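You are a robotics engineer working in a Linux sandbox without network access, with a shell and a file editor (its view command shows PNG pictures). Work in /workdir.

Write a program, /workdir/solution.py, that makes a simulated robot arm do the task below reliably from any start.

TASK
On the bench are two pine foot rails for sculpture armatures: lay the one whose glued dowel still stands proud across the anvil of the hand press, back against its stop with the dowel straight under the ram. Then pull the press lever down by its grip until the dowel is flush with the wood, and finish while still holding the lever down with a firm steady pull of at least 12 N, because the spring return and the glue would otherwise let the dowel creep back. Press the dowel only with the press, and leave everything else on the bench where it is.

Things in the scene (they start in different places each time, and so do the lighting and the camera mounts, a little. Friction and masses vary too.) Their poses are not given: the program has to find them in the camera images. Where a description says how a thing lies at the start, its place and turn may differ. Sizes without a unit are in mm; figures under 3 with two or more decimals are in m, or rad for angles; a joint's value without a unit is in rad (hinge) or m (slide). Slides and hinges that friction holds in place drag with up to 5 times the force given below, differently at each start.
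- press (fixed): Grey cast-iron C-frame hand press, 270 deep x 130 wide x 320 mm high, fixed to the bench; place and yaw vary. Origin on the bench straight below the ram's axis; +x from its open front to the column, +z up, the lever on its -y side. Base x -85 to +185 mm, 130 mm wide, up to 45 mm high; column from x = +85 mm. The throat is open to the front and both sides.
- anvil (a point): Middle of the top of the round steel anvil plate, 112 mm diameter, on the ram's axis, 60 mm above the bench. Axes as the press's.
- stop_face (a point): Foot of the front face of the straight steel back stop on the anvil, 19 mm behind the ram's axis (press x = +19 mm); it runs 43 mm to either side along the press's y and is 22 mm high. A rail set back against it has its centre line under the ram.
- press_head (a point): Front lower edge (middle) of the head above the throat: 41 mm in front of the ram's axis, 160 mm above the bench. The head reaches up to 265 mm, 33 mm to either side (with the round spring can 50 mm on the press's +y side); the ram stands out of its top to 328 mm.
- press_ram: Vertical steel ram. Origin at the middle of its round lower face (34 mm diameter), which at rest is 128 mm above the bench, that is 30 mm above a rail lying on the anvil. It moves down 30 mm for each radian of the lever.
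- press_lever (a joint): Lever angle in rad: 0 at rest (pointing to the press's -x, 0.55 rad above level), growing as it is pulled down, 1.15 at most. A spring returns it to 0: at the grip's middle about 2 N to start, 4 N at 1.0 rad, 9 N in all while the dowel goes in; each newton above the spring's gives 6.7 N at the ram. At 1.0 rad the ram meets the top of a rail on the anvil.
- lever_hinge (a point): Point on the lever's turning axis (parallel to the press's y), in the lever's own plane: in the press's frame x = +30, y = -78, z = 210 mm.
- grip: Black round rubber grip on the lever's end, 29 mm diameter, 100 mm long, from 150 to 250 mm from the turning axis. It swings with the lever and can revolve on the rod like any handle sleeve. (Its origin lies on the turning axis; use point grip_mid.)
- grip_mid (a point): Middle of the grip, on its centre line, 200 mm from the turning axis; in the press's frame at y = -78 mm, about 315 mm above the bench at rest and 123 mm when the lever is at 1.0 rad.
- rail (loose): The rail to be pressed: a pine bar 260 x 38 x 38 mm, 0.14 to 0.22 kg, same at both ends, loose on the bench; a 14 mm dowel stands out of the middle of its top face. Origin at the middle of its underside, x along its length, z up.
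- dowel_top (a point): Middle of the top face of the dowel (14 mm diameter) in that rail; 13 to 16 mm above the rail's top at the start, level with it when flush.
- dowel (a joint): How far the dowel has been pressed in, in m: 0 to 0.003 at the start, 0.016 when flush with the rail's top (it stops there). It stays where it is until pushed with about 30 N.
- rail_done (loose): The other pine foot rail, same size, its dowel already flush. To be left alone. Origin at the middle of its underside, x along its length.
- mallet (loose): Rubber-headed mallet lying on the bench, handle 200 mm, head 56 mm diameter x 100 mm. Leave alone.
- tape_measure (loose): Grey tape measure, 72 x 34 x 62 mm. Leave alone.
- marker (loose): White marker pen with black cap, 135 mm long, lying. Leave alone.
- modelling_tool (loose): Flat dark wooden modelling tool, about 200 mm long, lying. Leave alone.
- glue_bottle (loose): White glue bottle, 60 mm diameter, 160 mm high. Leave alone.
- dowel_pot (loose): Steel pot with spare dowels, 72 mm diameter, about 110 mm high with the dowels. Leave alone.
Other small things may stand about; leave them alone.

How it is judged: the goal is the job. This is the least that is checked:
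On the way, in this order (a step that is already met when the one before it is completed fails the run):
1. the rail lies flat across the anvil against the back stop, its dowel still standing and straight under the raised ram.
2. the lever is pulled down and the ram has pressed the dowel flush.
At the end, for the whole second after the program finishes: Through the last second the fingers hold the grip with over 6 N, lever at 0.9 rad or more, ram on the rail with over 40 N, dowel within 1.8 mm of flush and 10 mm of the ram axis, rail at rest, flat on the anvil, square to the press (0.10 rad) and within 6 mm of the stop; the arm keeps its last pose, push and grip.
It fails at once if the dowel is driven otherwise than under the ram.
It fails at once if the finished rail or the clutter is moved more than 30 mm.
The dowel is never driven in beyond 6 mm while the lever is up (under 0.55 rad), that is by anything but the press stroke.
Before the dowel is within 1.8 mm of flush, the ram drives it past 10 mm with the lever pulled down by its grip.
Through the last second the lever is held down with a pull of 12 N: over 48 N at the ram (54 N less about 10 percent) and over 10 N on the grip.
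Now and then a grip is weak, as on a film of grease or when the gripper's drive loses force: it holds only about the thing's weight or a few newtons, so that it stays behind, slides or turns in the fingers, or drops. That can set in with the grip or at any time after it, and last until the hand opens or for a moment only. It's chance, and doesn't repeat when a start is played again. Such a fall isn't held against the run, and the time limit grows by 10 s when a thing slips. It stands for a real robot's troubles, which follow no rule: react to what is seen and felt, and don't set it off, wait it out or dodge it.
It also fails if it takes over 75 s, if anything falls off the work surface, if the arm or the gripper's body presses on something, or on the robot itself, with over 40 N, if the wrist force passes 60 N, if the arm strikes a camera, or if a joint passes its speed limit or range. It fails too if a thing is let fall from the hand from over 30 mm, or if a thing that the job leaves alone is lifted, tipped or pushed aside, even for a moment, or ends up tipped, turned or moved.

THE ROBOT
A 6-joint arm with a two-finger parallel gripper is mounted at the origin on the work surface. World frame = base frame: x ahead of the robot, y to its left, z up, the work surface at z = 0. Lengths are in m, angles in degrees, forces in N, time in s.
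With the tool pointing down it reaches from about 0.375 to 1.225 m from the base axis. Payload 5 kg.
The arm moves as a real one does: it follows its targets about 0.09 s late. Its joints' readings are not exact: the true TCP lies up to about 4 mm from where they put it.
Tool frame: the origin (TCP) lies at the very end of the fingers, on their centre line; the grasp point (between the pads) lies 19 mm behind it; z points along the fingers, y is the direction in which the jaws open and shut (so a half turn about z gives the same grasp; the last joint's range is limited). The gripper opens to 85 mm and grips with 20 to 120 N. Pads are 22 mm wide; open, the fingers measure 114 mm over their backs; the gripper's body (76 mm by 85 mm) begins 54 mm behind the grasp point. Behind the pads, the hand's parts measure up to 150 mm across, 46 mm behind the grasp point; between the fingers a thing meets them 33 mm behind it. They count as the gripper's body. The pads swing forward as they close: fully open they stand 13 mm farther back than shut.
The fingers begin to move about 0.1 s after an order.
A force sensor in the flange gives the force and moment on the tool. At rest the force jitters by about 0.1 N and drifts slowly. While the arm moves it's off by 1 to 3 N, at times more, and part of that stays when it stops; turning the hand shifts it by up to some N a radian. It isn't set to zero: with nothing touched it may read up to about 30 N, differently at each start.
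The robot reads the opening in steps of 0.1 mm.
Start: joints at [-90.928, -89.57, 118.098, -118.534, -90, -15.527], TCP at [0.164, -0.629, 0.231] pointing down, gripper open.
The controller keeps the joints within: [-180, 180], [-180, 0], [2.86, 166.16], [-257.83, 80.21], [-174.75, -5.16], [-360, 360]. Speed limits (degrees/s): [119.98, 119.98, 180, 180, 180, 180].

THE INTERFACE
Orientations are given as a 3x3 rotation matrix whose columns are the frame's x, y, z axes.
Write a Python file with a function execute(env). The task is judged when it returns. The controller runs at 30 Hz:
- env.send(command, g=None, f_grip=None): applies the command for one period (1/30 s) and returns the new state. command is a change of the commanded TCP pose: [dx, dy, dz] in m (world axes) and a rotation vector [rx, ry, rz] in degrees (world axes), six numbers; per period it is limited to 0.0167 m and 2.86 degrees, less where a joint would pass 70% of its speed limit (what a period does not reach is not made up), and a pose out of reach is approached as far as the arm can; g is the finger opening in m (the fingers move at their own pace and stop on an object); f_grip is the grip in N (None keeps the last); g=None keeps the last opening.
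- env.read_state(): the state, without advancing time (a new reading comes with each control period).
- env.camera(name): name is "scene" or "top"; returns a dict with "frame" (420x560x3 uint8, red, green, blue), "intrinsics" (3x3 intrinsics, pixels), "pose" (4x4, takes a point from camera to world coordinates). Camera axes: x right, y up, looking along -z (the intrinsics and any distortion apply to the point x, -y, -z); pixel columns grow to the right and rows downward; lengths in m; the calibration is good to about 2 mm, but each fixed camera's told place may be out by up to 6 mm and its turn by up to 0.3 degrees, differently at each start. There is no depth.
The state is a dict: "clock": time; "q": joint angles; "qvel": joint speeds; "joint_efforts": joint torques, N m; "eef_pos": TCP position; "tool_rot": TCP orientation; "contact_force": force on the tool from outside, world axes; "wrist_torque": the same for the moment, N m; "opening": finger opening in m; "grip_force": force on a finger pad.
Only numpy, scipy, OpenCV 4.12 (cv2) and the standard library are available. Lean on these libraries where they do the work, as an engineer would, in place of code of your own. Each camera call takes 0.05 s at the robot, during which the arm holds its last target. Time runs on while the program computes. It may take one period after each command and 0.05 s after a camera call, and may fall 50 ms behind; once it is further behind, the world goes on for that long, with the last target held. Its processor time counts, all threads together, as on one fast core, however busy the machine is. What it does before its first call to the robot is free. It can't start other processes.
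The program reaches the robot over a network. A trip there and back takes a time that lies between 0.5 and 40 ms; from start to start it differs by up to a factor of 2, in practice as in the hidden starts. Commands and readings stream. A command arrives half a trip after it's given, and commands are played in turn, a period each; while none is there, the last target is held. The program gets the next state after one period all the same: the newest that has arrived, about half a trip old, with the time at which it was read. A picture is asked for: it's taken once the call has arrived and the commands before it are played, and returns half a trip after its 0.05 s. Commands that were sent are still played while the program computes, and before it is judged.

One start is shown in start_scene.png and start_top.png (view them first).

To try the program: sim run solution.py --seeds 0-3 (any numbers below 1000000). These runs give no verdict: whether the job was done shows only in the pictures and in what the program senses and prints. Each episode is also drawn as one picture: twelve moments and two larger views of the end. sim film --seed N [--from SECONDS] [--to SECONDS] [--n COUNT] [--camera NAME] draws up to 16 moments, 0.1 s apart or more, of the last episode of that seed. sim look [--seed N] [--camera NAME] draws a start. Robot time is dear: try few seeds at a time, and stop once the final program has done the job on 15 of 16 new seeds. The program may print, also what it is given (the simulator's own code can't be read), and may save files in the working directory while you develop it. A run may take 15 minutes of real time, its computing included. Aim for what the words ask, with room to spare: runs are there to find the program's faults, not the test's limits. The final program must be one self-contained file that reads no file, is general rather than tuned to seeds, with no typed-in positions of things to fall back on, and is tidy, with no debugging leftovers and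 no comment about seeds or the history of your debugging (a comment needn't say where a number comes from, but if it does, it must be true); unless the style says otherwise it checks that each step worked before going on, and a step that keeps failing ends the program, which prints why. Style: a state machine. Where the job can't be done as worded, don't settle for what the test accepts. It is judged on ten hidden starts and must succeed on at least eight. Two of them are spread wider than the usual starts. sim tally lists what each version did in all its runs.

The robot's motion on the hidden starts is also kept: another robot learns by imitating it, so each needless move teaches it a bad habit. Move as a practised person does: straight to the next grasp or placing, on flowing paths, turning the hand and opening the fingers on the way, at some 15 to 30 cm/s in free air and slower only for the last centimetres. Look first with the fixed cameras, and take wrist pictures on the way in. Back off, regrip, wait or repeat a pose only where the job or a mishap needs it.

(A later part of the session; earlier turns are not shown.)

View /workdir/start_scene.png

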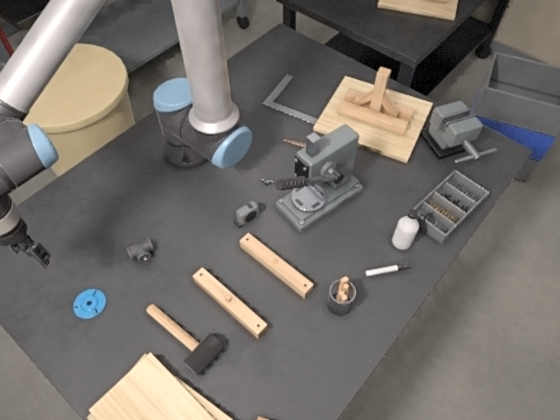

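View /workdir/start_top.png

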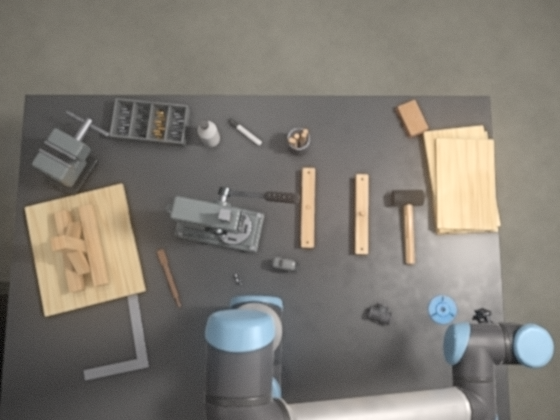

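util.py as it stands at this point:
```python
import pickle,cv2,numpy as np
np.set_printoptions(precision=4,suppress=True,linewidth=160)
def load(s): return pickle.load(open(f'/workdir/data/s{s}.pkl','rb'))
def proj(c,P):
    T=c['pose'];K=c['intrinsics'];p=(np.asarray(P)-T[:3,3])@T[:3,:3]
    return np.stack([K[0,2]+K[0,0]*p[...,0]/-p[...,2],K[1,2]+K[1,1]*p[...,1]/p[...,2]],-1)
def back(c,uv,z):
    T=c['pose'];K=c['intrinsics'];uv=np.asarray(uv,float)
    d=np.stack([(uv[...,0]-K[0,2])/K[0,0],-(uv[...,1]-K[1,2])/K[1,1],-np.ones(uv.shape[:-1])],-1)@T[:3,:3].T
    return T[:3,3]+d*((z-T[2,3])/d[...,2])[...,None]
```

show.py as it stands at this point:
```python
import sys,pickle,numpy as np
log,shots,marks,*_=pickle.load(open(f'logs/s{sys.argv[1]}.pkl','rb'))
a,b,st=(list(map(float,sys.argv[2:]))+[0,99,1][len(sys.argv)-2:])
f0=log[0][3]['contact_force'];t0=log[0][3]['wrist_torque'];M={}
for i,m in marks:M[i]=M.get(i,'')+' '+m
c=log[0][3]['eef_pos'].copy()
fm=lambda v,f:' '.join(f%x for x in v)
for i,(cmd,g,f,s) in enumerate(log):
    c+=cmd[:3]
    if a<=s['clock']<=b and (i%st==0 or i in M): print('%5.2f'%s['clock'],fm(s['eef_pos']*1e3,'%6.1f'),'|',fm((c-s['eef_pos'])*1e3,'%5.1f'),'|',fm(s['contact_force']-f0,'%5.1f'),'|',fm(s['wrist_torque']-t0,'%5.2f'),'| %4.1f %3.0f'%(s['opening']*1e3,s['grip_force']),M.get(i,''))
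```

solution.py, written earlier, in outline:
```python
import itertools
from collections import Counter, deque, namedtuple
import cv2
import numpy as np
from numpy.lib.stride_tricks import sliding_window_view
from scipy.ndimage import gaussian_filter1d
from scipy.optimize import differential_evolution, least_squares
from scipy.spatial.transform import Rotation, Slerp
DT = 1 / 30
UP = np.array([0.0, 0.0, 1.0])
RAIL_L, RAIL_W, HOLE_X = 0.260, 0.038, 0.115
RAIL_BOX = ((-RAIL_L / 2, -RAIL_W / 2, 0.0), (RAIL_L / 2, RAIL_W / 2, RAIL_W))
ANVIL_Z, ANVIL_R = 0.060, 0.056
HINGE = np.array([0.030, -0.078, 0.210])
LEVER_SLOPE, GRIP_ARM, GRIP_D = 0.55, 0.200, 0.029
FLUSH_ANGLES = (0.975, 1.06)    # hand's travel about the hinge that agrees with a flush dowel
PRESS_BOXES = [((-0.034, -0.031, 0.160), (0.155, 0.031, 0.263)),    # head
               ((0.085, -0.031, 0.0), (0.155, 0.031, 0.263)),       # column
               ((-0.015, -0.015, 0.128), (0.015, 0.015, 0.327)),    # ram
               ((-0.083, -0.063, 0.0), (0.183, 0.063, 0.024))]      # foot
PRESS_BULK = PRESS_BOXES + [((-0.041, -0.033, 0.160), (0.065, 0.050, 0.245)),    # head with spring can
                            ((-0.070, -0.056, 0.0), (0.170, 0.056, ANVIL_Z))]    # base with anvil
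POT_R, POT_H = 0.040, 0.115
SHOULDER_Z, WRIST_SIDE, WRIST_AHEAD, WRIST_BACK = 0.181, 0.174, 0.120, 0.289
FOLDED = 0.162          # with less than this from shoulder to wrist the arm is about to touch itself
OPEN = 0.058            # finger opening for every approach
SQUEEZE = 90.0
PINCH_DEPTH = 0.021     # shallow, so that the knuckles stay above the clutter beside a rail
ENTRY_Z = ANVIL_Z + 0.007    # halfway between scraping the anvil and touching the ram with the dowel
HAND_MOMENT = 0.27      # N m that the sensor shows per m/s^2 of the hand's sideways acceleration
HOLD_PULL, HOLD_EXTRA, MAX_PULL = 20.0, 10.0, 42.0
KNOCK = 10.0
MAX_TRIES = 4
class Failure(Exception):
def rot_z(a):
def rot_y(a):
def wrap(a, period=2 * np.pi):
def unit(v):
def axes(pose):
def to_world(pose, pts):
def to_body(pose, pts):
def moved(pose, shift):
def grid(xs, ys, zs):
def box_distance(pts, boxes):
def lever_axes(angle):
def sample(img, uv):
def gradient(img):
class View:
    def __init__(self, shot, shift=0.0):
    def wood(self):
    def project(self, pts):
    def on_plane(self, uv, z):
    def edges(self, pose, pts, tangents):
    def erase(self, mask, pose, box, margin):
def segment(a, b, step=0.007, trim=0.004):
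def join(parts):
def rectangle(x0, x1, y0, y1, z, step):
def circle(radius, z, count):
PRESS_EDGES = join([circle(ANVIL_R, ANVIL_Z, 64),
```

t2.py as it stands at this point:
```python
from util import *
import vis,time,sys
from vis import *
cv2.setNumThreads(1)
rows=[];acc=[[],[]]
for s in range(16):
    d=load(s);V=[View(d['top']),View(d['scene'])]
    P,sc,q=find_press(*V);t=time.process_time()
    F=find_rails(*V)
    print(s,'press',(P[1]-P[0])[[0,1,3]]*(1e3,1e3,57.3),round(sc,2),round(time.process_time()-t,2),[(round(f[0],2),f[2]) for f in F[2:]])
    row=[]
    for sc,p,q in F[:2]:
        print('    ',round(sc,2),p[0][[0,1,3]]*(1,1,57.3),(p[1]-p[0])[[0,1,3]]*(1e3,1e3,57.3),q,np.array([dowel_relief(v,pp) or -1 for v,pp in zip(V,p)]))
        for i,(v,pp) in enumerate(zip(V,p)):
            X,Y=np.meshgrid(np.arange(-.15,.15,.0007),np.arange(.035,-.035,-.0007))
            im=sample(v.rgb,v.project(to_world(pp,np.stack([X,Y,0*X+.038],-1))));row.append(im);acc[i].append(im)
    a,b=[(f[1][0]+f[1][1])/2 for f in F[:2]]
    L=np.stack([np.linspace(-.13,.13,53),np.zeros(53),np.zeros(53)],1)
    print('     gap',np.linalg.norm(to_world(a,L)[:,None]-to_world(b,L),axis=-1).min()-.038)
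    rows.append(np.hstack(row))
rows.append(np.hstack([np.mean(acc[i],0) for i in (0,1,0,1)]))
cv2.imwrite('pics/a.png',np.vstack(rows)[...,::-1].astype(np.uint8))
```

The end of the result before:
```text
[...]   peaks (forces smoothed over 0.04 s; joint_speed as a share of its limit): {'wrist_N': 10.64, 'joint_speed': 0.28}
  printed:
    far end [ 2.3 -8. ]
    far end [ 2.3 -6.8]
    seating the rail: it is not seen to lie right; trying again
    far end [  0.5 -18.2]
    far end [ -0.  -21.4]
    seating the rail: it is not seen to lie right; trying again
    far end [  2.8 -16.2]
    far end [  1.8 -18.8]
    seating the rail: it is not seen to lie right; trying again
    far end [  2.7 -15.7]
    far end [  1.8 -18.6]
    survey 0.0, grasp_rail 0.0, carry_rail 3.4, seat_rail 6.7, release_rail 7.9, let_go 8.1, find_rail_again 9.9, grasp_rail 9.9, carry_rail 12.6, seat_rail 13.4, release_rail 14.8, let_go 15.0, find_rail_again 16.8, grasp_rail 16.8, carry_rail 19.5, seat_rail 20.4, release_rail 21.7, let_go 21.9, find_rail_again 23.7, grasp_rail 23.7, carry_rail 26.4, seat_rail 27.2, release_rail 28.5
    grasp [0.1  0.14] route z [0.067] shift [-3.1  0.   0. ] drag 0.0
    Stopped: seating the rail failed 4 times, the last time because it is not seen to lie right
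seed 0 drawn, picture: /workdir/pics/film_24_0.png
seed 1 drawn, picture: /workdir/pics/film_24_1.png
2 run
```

```bash
cd /workdir; cat > fe.py <<'E'
from util import *
import solution as S,sys
T=[]
for s in sys.argv[1:]:
    log,shots,marks,fe=pickle.load(open(f'logs/s{s}.pkl','rb'))
    for n,e,r,sh in fe[:4]:
        _,name,c=shots[n-1];v=S.View(c,sh[name]);o=v.project(S.to_world(e,(.04,0,.02))).astype(int)-45
        im=cv2.resize(c['frame'][o[1]:o[1]+90,o[0]:o[0]+90,::-1],None,fx=5,fy=5,interpolation=cv2.INTER_CUBIC)
        for u in (v.edges(e,*S.far_end_outline(v,e))[0]-o+.5)*5: cv2.circle(im,tuple(u.astype(int)),1,(0,0,255),-1)
        cv2.putText(im,f'{s} {name} {None if r is None else (r[:2]*1e3).round(1)}',(5,20),0,.6,(0,255,0),2);T.append(im)
T+=[0*im]*(-len(T)%4)
cv2.imwrite('pics/a.png',np.vstack([np.hstack(T[i:i+4]) for i in range(0,len(T),4)]))
E
python3 fe.py 0 1; python3 show.py 1 6.5 8.3; python3 show.py 0 6.4 8.3 2;python3 show.py 0 11.2 16 2
```

View /workdir/pics/a.png

```text
 6.50  484.9   10.0   83.9 |   2.5   3.9   0.1 |   0.6   5.9  -1.4 | -0.16  0.57 -0.02 | 36.3  90 
 6.53  485.8   11.4   83.9 |   2.5   3.8   0.1 |   0.4   6.5  -1.3 | -0.15  0.58 -0.02 | 36.3  90 
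 6.57  486.6   12.8   83.9 |   2.4   3.8   0.1 |   0.3   6.8  -1.3 | -0.15  0.58 -0.01 | 36.3  90 
 6.60  487.4   14.2   83.9 |   2.4   3.6   0.1 |   0.4   6.5  -1.5 | -0.15  0.57 -0.02 | 36.3  90 
 6.63  488.3   15.6   83.9 |   2.2   3.4   0.1 |   0.6   6.3  -1.1 | -0.14  0.57 -0.03 | 36.3  90 
 6.67  489.0   16.9   83.9 |   2.0   3.1   0.1 |   0.1   6.2  -0.6 | -0.13  0.57 -0.00 | 36.3  90 
 6.70  489.7   18.0   83.9 |   1.8   2.6   0.1 |  -0.3   5.8  -0.9 | -0.12  0.56 -0.01 | 36.3  90 
 6.73  490.4   19.1   83.9 |   1.5   2.1   0.1 |   0.2   6.0  -0.9 | -0.13  0.55 -0.00 | 36.3  90 
 6.77  490.9   20.0   83.8 |   0.8   2.1   0.2 |   0.4   6.2  -1.0 | -0.12  0.55 -0.01 | 36.3  90  seat_rail
 6.80  491.3   20.7   83.9 |   0.1   2.3   0.1 |   0.6   6.5  -1.8 | -0.17  0.52 -0.02 | 36.3  90 
 6.83  491.4   21.6   83.9 |  -0.1   2.2   0.1 |   0.5   6.5  -1.7 | -0.15  0.54 -0.02 | 36.3  90 
 6.87  491.4   22.4   83.9 |  -0.3   2.2   0.1 |   0.8   6.7  -1.3 | -0.14  0.56 -0.01 | 36.3  90 
 6.90  491.2   23.2   83.8 |  -0.3   2.1   0.2 |   0.4   6.3  -1.5 | -0.14  0.57 -0.03 | 36.3  90 
 6.93  491.0   24.0   83.8 |  -0.2   2.0   0.2 |   0.1   6.6  -1.3 | -0.14  0.58 -0.02 | 36.3  90 
 6.97  490.8   24.8   83.8 |  -0.2   1.8   0.2 |   0.4   6.6  -0.8 | -0.14  0.58 -0.02 | 36.3  90 
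 7.00  490.7   25.5   83.8 |  -0.2   1.7   0.2 |   0.6   6.3  -1.1 | -0.15  0.56 -0.02 | 36.3  90 
 7.03  490.5   26.2   83.9 |  -0.2   1.6   0.1 |   0.8   6.3  -1.3 | -0.14  0.58 -0.03 | 36.3  90 
 7.07  490.4   26.8   83.8 |  -0.2   1.5   0.2 |   0.7   6.0  -1.3 | -0.15  0.59 -0.02 | 36.3  90 
 7.10  490.2   27.4   83.8 |  -0.2   1.4   0.2 |   0.3   6.2  -1.2 | -0.14  0.59 -0.02 | 36.3  90 
 7.13  490.1   28.0   83.8 |  -0.1   1.3   0.2 |   0.1   6.5  -0.8 | -0.14  0.57 -0.03 | 36.3  90 
 7.17  490.1   28.5   83.9 |  -0.2   1.3   0.1 |   0.2   6.4  -1.4 | -0.14  0.59 -0.02 | 36.3  90 
 7.20  489.9   29.0   83.9 |  -0.1   1.2   0.1 |   0.1   6.2  -1.4 | -0.15  0.59 -0.02 | 36.3  90 
 7.23  489.8   29.5   83.8 |  -0.1   1.1   0.2 |   0.4   6.0  -1.4 | -0.16  0.57 -0.03 | 36.3  90 
 7.27  489.7   29.9   83.9 |  -0.1   1.1   0.1 |   0.3   5.9  -1.2 | -0.15  0.59 -0.02 | 36.3  90 
 7.30  489.6   30.3   83.8 |  -0.1   1.0   0.2 |   0.4   5.6  -1.6 | -0.37  0.51 -0.07 | 36.3  90 
 7.33  489.5   30.6   83.9 |  -0.1   1.2   0.1 |   0.2   0.4  -1.0 | -1.87  0.53 -0.60 | 36.3  90 
 7.37  489.5   30.8   84.0 |   0.2  -0.4   0.0 |   0.2  -2.8  -0.9 | -2.77  0.53 -0.89 | 36.3  90 
 7.46  489.6   30.4   84.0 |   0.1  -0.1  -0.8 |   0.5   3.9  -1.1 | -0.77  0.53 -0.23 | 36.3  90 
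 7.49  489.7   30.3   83.8 |   0.1   0.0  -1.4 |   0.3   5.1  -0.4 | -0.46  0.51 -0.13 | 36.3  90 
 7.53  489.7   30.3   83.5 |   0.0   0.0  -1.8 |   0.1   5.6  -0.8 | -0.33  0.51 -0.09 | 36.3  90 
 7.56  489.7   30.4   82.8 |   0.1  -0.0  -1.8 |   0.3   5.4  -0.9 | -0.35  0.53 -0.10 | 36.3  90 
 7.59  489.7   30.3   82.1 |   0.1   0.1  -1.7 |   0.4   5.5  -1.1 | -0.39  0.52 -0.11 | 36.3  90 
 7.62  489.6   30.3   81.5 |   0.1   0.0  -1.6 |   0.5   5.6  -1.2 | -0.42  0.50 -0.12 | 36.3  90 
 7.66  489.6   30.3   80.8 |   0.1   0.0  -1.5 |   0.3   5.0  -0.7 | -0.45  0.52 -0.14 | 36.3  90 
 7.69  489.6   30.3   80.3 |   0.1   0.0  -1.4 |   0.7   5.1  -1.0 | -0.45  0.49 -0.13 | 36.3  90 
 7.72  489.6   30.3   79.7 |   0.1   0.0  -1.2 |   0.9   5.2  -0.8 | -0.47  0.50 -0.12 | 36.3  90 
 7.76  489.6   30.3   79.2 |   0.1   0.0  -1.2 |   0.6   4.8  -0.2 | -0.48  0.53 -0.13 | 36.3  90 
 7.79  489.6   30.3   78.7 |   0.1   0.1  -1.2 |   0.3   5.1   0.3 | -0.44  0.40 -0.12 | 36.3  90 
 7.83  489.7   30.3   78.3 |   0.1   0.1  -1.2 |   0.2   5.9   1.1 | -0.39  0.33 -0.11 | 36.3  90 
 7.86  489.7   30.3   77.9 |   0.0   0.1  -1.3 |  -1.0   6.2   6.8 | -0.11  0.29 -0.02 | 36.3  91 
 7.89  490.0   30.3   77.6 |  -0.2   0.1   0.6 |  -1.4   6.2   9.9 | -0.02  0.19  0.01 | 36.3  91 
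 7.92  490.1   30.2   77.6 |  -0.4   0.1   0.5 |  -0.1   6.5   7.7 |  0.08 -0.19  0.01 | 36.3  91  release_rail
 7.96  490.1   30.2   77.9 |  -0.4   0.1   0.2 |   1.6   6.4   4.0 | -0.05 -0.14 -0.02 | 36.3  90 
 7.99  490.0   30.3   78.1 |  -0.3   0.1   0.1 |   1.3   6.3   1.5 | -0.13  0.16 -0.04 | 36.3  90 
 8.03  489.9   30.3   78.2 |  -0.2   0.1  -0.0 |   0.2   6.6   0.3 | -0.10  0.35 -0.03 | 38.8   0 
 8.06  489.8   30.3   78.2 |  -0.1   0.0  -0.0 |   0.2   6.6   1.2 | -0.08  0.33 -0.02 | 43.4   0 
 8.09  489.8   30.3   78.2 |  -0.0   0.0  -0.0 |   0.4   6.3   1.2 | -0.09  0.32 -0.02 | 48.3   0 
 8.19  489.8   30.3   78.2 |  -0.0   0.0  -0.0 |   0.5   6.6   1.0 | -0.11  0.31 -0.02 | 58.0   0  let_go
 8.22  489.7   30.3   78.2 |  -0.0   0.0  -0.0 |   0.4   6.2   1.2 | -0.09  0.32 -0.01 | 58.0   0 
 8.26  489.7   30.3   78.2 |  -0.0   0.0   0.1 |   0.6   6.3   0.9 | -0.09  0.31 -0.01 | 58.0   0 
 8.29  489.7   30.3   78.2 |  -0.0   0.0   0.4 |   0.6   6.5   1.0 | -0.09  0.31 -0.03 | 58.0   0 
 6.40  489.1   -9.4   83.8 |   4.2   2.5   0.2 |  -7.0  -2.8  -3.5 | -0.03  0.81 -0.01 | 36.2  90 
 6.47  491.8   -7.7   83.9 |   3.7   2.2   0.1 |  -7.4  -2.8  -3.1 | -0.01  0.80 -0.00 | 36.2  90 
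 6.53  494.1   -6.2   83.8 |   2.9   1.6   0.2 |  -7.2  -3.0  -3.2 | -0.01  0.79  0.00 | 36.2  90 
 6.60  496.0   -5.1   83.9 |   1.7   1.7   0.1 |  -6.8  -2.8  -3.3 | -0.00  0.78  0.01 | 36.2  90  seat_rail
 6.67  497.1   -4.0   83.9 |   1.0   2.3   0.1 |  -6.4  -2.8  -3.3 | -0.06  0.78 -0.00 | 36.2  90 
 6.73  497.6   -2.5   83.8 |   0.8   2.2   0.1 |  -6.8  -2.8  -3.2 | -0.03  0.81 -0.00 | 36.2  90 
 6.80  498.0   -1.0   83.8 |   0.7   2.0   0.2 |  -7.2  -2.7  -3.3 | -0.02  0.82 -0.01 | 36.2  90 
 6.87  498.4    0.4   83.8 |   0.7   1.8   0.2 |  -7.0  -2.4  -3.1 | -0.02  0.82  0.00 | 36.2  90 
 6.93  498.6    1.7   83.8 |   0.7   1.6   0.2 |  -6.9  -2.5  -2.9 | -0.02  0.80 -0.00 | 36.2  90 
 7.00  498.9    2.8   83.8 |   0.6   1.4   0.2 |  -7.1  -2.4  -3.2 | -0.04  0.82 -0.00 | 36.2  90 
 7.07  499.1    3.7   83.8 |   0.6   1.3   0.2 |  -7.1  -2.8  -3.2 | -0.03  0.82  0.00 | 36.2  90 
 7.13  499.4    4.6   83.8 |   0.5   1.1   0.2 |  -7.2  -2.5  -3.0 | -0.02  0.81  0.00 | 36.2  90 
 7.20  499.6    5.4   83.8 |   0.5   1.1   0.2 |  -6.9  -2.4  -3.3 | -0.03  0.81  0.00 | 36.2  90 
 7.27  499.8    6.2   83.8 |   0.5   1.1   0.2 |  -7.0  -2.4  -3.5 | -0.03  0.80 -0.02 | 36.2  90 
 7.33  500.0    7.0   83.8 |   0.5   1.1   0.2 |  -6.8  -2.9  -3.5 | -0.04  0.83 -0.01 | 36.2  90 
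 7.40  500.1    7.8   83.8 |   0.5   1.1   0.2 |  -6.8  -2.9  -3.1 | -0.04  0.81 -0.01 | 36.2  90 
 7.47  500.3    8.5   83.8 |   0.6   1.2   0.2 |  -9.0  -7.9  -2.9 | -1.50  1.42 -0.53 | 36.2  90 
 7.60  500.3    8.3   83.8 |   0.2  -0.1  -0.7 |  -6.7  -4.2  -3.6 | -0.47  0.87 -0.15 | 36.2  90 
 7.67  500.3    8.1   83.5 |   0.2   0.0  -1.8 |  -6.7  -2.6  -3.3 | -0.08  0.79 -0.01 | 36.2  90 
 7.73  500.3    8.2   82.3 |   0.1  -0.0  -1.8 |  -6.7  -2.2  -3.2 | -0.03  0.80 -0.01 | 36.2  90 
 7.80  500.3    8.1   80.9 |   0.2   0.0  -1.5 |  -6.5  -2.2  -3.2 | -0.03  0.82 -0.01 | 36.2  90 
 7.87  500.3    8.2   79.7 |   0.2  -0.0  -1.3 |  -6.5  -2.6  -2.9 | -0.04  0.80 -0.01 | 36.2  90 
 7.93  500.3    8.2   78.7 |   0.2  -0.0  -1.2 |  -6.8  -2.2  -1.7 | -0.13  0.64 -0.02 | 36.2  90 
 8.00  500.4    8.1   77.9 |   0.1   0.1  -1.4 |  -8.9  -2.0   5.8 | -0.18  0.58 -0.02 | 36.2  91 
 8.07  500.9    7.9   77.6 |  -0.4   0.2   0.6 |  -9.0  -1.6   9.1 | -0.14  0.38  0.01 | 36.2  92  release_rail
 8.13  500.9    7.9   78.2 |  -0.4   0.2   0.0 |  -6.3  -2.7  -1.4 | -0.18  0.37  0.01 | 36.2  91 
 8.20  500.6    8.1   78.2 |  -0.1   0.1  -0.0 |  -6.7  -2.5  -0.7 | -0.10  0.50 -0.00 | 42.2   0 
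11.20  638.1 -179.3  300.4 |   0.0  -0.3  -0.4 |   2.4  -2.6  -3.8 |  1.26 -0.39  0.10 | 58.0   0 
11.27  638.1 -179.6  300.0 |   0.1   0.0   0.1 |   2.4  -2.7  -3.4 |  1.26 -0.38  0.09 | 58.0   0  grip_lever
11.33  638.1 -179.6  300.0 |   0.1   0.1  -0.0 |   2.4  -2.7  -3.4 |  1.27 -0.38  0.09 | 58.0   0 
11.40  638.1 -179.6  300.0 |   0.0   0.1  -0.0 |   2.3  -2.8  -3.2 |  1.26 -0.37  0.08 | 56.4   0 
11.47  638.1 -179.6  300.1 |   0.0   0.0  -0.0 |   2.2  -2.6  -3.5 |  1.26 -0.37  0.08 | 54.4   0 
11.53  638.1 -179.6  300.1 |   0.0   0.0  -0.1 |   2.3  -2.7  -3.2 |  1.26 -0.38  0.07 | 52.3   0 
11.60  638.1 -179.6  300.1 |   0.0   0.0  -0.0 |   2.3  -2.7  -3.4 |  1.26 -0.36  0.09 | 50.4   0 
11.67  638.1 -179.6  300.1 |   0.0   0.0  -0.0 |   2.3  -2.8  -3.3 |  1.27 -0.36  0.08 | 48.3   0 
11.73  638.2 -179.6  300.1 |  -0.0   0.1  -0.0 |   2.6  -2.6  -3.5 |  1.26 -0.37  0.08 | 46.3   0 
11.80  638.2 -179.6  300.1 |   0.0   0.1  -0.1 |   2.6  -2.6  -3.3 |  1.26 -0.37  0.08 | 44.4   0 
11.87  638.2 -179.6  300.1 |  -0.0   0.0  -0.0 |   2.3  -2.8  -3.3 |  1.27 -0.37  0.10 | 42.3   0 
11.93  638.2 -179.6  300.1 |   0.0   0.0  -0.0 |   2.5  -2.7  -3.4 |  1.27 -0.38  0.08 | 40.4   0 
12.00  638.2 -179.6  300.1 |  -0.0   0.0  -0.0 |   2.4  -2.6  -3.3 |  1.26 -0.38  0.09 | 38.3   0 
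12.07  638.2 -179.6  300.1 |  -0.0   0.1  -0.1 |   7.8  -3.2  -2.8 |  1.05 -1.52  0.83 | 36.3   3 
12.13  638.7 -179.6  300.3 |   2.0  -0.6  -0.3 |  15.9  -4.4  -6.2 |  1.20 -3.55  2.06 | 34.5   7 
12.20  640.2 -179.9  300.4 |   1.5  -0.5  -0.4 |   8.1  -0.6  -2.2 |  1.61 -1.58  0.82 | 32.4   2 
12.27  641.3 -180.4  300.2 |   0.4  -0.1  -0.2 |   3.6  -2.6  -2.9 |  1.19 -0.65  0.29 | 30.4   1 
12.33  641.9 -180.5  300.3 |  -0.2   0.0  -0.3 |   5.8  -0.0  -1.2 |  1.58 -0.98  0.59 | 26.9  92 
12.37  642.0 -180.5  300.3 |  -0.3  -0.2  -0.9 |   5.0  -1.0  -1.5 |  1.38 -0.85  0.53 | 26.9  93  pull_lever
12.40  641.9 -180.6  300.2 |  -0.4  -0.7  -2.0 |   4.5  -0.7  -1.2 |  1.37 -0.80  0.50 | 26.9  93 
12.47  641.9 -181.0  299.3 |  -0.7  -2.2  -5.3 |   3.5  -0.6   0.2 |  1.07 -0.42  0.34 | 26.9  93 
12.53  641.6 -182.4  296.2 |  -1.2  -3.8  -9.0 |   2.7  -0.5   1.2 |  0.84 -0.15  0.21 | 26.9  93 
12.60  641.0 -184.8  290.6 |  -1.4  -4.9 -12.7 |   2.8  -1.0   1.8 |  0.73 -0.02  0.15 | 26.9  93 
12.67  640.2 -187.9  282.7 |  -1.5  -5.0 -14.9 |   1.6  -2.2   1.0 |  0.71 -0.05  0.15 | 26.9  93 
12.73  639.4 -191.3  272.9 |  -1.3  -4.4 -15.5 |   3.1  -1.3   1.2 |  1.00 -0.35  0.24 | 26.9  93 
12.80  638.6 -194.2  262.7 |  -1.1  -3.6 -15.8 |   4.1   1.2   0.5 |  1.37 -0.63  0.30 | 26.9  93 
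12.87  638.0 -196.6  252.3 |  -0.9  -2.8 -15.9 |   4.5   1.7   0.7 |  1.53 -0.72  0.28 | 26.9  93 
12.93  637.5 -198.5  241.7 |  -0.6  -1.9 -16.0 |   4.9   2.0   1.2 |  1.52 -0.65  0.24 | 26.9  93 
13.00  637.3 -199.8  231.1 |  -0.4  -1.1 -16.0 |   4.8   1.6   2.2 |  1.42 -0.55  0.22 | 26.9  93 
13.07  637.1 -200.6  220.5 |  -0.2  -0.3 -15.3 |   4.8   2.9   2.5 |  1.33 -0.45  0.21 | 26.9  93 
13.13  637.0 -200.8  210.3 |   0.0   0.4 -14.1 |   4.1   2.2   3.4 |  1.30 -0.42  0.20 | 26.9  93 
13.20  637.2 -200.5  201.1 |   0.0   1.0 -13.1 |   1.3   3.9   8.5 |  1.56  0.30  0.18 | 26.9  93 
13.27  637.3 -199.9  192.5 |   0.1   1.5 -12.1 |   0.7   3.8   8.3 |  1.30  0.35  0.21 | 26.9  93 
13.33  637.6 -199.0  184.7 |   0.1   1.9 -11.4 |   1.2   2.2   8.9 |  1.04  0.41  0.23 | 26.9  93 
13.40  637.8 -197.9  177.3 |   0.2   2.3 -11.1 |   0.7   1.1   9.3 |  0.71  0.53  0.28 | 26.9  93 
13.47  638.2 -196.5  170.2 |   0.2   2.6 -10.9 |  -0.4   0.2  10.2 |  0.39  0.63  0.30 | 26.9  93 
13.53  638.5 -195.0  163.2 |   0.3   3.0 -10.7 |   0.1  -0.0   9.3 |  0.15  0.61  0.31 | 26.9  93 
13.60  638.9 -193.2  156.4 |   0.4   3.4 -10.5 |   0.3  -1.8   9.5 | -0.09  0.55  0.30 | 26.9  93 
13.67  639.4 -191.2  149.8 |   0.4   3.7 -10.4 |   0.8  -2.5  10.5 | -0.27  0.51  0.30 | 26.9  93 
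13.73  639.9 -189.0  143.2 |   0.5   4.0 -10.1 |   0.4  -3.0  10.8 | -0.43  0.45  0.29 | 26.9  93 
13.80  640.5 -186.7  136.8 |   0.5   4.4  -9.8 |   0.2  -5.0  11.4 | -0.62  0.44  0.28 | 26.9  93 
13.87  641.1 -184.2  130.6 |   0.5   4.2  -8.7 |   0.1  -4.5  10.8 | -0.75  0.40  0.25 | 26.9  93 
13.93  641.7 -181.7  125.1 |   0.3   3.7  -7.0 |   1.2  -4.5  10.8 | -0.61  0.13  0.18 | 26.9  93 
14.00  642.2 -179.6  120.7 |   0.2   3.0  -5.3 |   2.2  -3.6  11.7 | -0.59 -0.00  0.14 | 26.9  93 
14.07  642.6 -177.9  117.4 |   0.1   2.5  -4.0 |   1.9  -4.4  11.4 | -0.81  0.09  0.15 | 26.9  93 
14.13  642.9 -176.6  115.1 |  -0.0   2.1  -3.1 |   1.3  -5.9  10.5 | -1.14  0.22  0.16 | 26.9  93 
14.20  643.1 -175.7  113.3 |  -0.1   1.9  -2.5 |   1.0  -7.1  10.3 | -1.45  0.33  0.17 | 26.9  93 
14.27  643.3 -174.9  112.0 |  -0.2   1.6  -2.0 |   0.4  -8.3  10.0 | -1.67  0.40  0.19 | 26.9  93 
14.33  643.5 -174.4  111.0 |  -0.2   1.5  -1.8 |   0.5  -8.4  10.0 | -1.82  0.46  0.20 | 26.9  93 
14.40  643.6 -173.9  110.2 |  -0.2   1.5  -1.8 |   0.6  -9.3   9.7 | -1.91  0.50  0.20 | 26.9  93 
14.47  643.7 -173.5  109.4 |  -0.3   1.5  -1.8 |   0.5  -9.1  10.0 | -1.94  0.52  0.20 | 26.9  93 
14.53  643.8 -173.0  108.6 |  -0.2   1.5  -1.8 |   0.6  -8.8  10.2 | -1.93  0.50  0.20 | 26.9  93 
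14.60  644.0 -172.5  107.8 |  -0.3   1.5  -1.9 |  -1.5  -9.9  14.8 | -1.65  0.81  0.38 | 26.9  94 
14.63  644.0 -172.4  107.5 |  -0.6   0.6  -0.1 |  -4.4 -10.8  18.8 | -1.26  1.39  0.73 | 26.9  94  hold_lever
14.67  644.1 -172.4  107.5 |  -0.8   0.6  -0.0 |  -4.6  -9.6  20.9 | -0.69  1.36  0.81 | 26.9  95 
14.73  644.0 -172.6  107.9 |  -0.7   0.9  -0.5 |  -1.7  -8.6  13.0 | -1.50  0.89  0.43 | 26.9  94 
14.80  643.9 -172.7  108.2 |  -0.6   1.0  -0.8 |   1.1  -9.9   9.3 | -2.23  0.34  0.03 | 26.9  93 
14.87  643.9 -172.6  108.1 |  -0.5   1.0  -1.0 |   1.6  -9.8   9.7 | -2.19  0.21 -0.03 | 26.9  93 
14.93  643.9 -172.6  108.0 |  -0.5   1.1  -1.0 |   0.7 -10.5  11.2 | -2.15  0.39  0.10 | 26.9  94 
15.00  643.9 -172.6  107.9 |  -0.6   1.1  -1.0 |  -0.7 -10.6  12.9 | -1.98  0.62  0.25 | 26.9  94 
15.07  644.0 -172.5  107.8 |  -0.6   1.1  -1.0 |  -1.5 -10.5  14.4 | -1.83  0.78  0.34 | 26.9  94 
15.13  644.0 -172.5  107.8 |  -0.6   1.2  -1.0 |  -2.0 -10.6  15.5 | -1.76  0.87  0.40 | 26.9  94 
15.20  644.0 -172.4  107.7 |  -0.7   1.2  -1.0 |  -2.2 -11.2  15.9 | -1.76  0.89  0.42 | 26.9  94 
15.27  644.0 -172.4  107.7 |  -0.7   1.2  -1.1 |  -1.9 -11.3  16.2 | -1.78  0.87  0.39 | 26.9  94 
15.33  644.0 -172.4  107.7 |  -0.7   1.2  -1.1 |  -1.7 -11.3  16.3 | -1.81  0.81  0.35 | 26.9  94 
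15.40  644.0 -172.4  107.7 |  -0.8   1.3  -1.1 |  -1.6 -11.6  16.4 | -1.85  0.78  0.32 | 26.9  94 
15.47  644.0 -172.4  107.7 |  -0.8   1.3  -1.1 |  -1.4 -11.8  16.5 | -1.88  0.75  0.28 | 26.9  94 
15.53  644.0 -172.4  107.6 |  -0.8   1.3  -1.1 |  -1.4 -11.9  16.6 | -1.89  0.70  0.26 | 26.9  94 
15.60  644.0 -172.4  107.6 |  -0.8   1.3  -1.1 |  -1.2 -12.3  16.9 | -1.90  0.67  0.25 | 26.9  94 
15.67  644.0 -172.4  107.6 |  -0.8   1.3  -1.1 |  -1.1 -12.1  16.8 | -1.90  0.66  0.22 | 26.9  94 
15.73  644.0 -172.4  107.6 |  -0.8   1.3  -1.2 |  -0.9 -12.1  17.0 | -1.90  0.63  0.21 | 26.9  94
```

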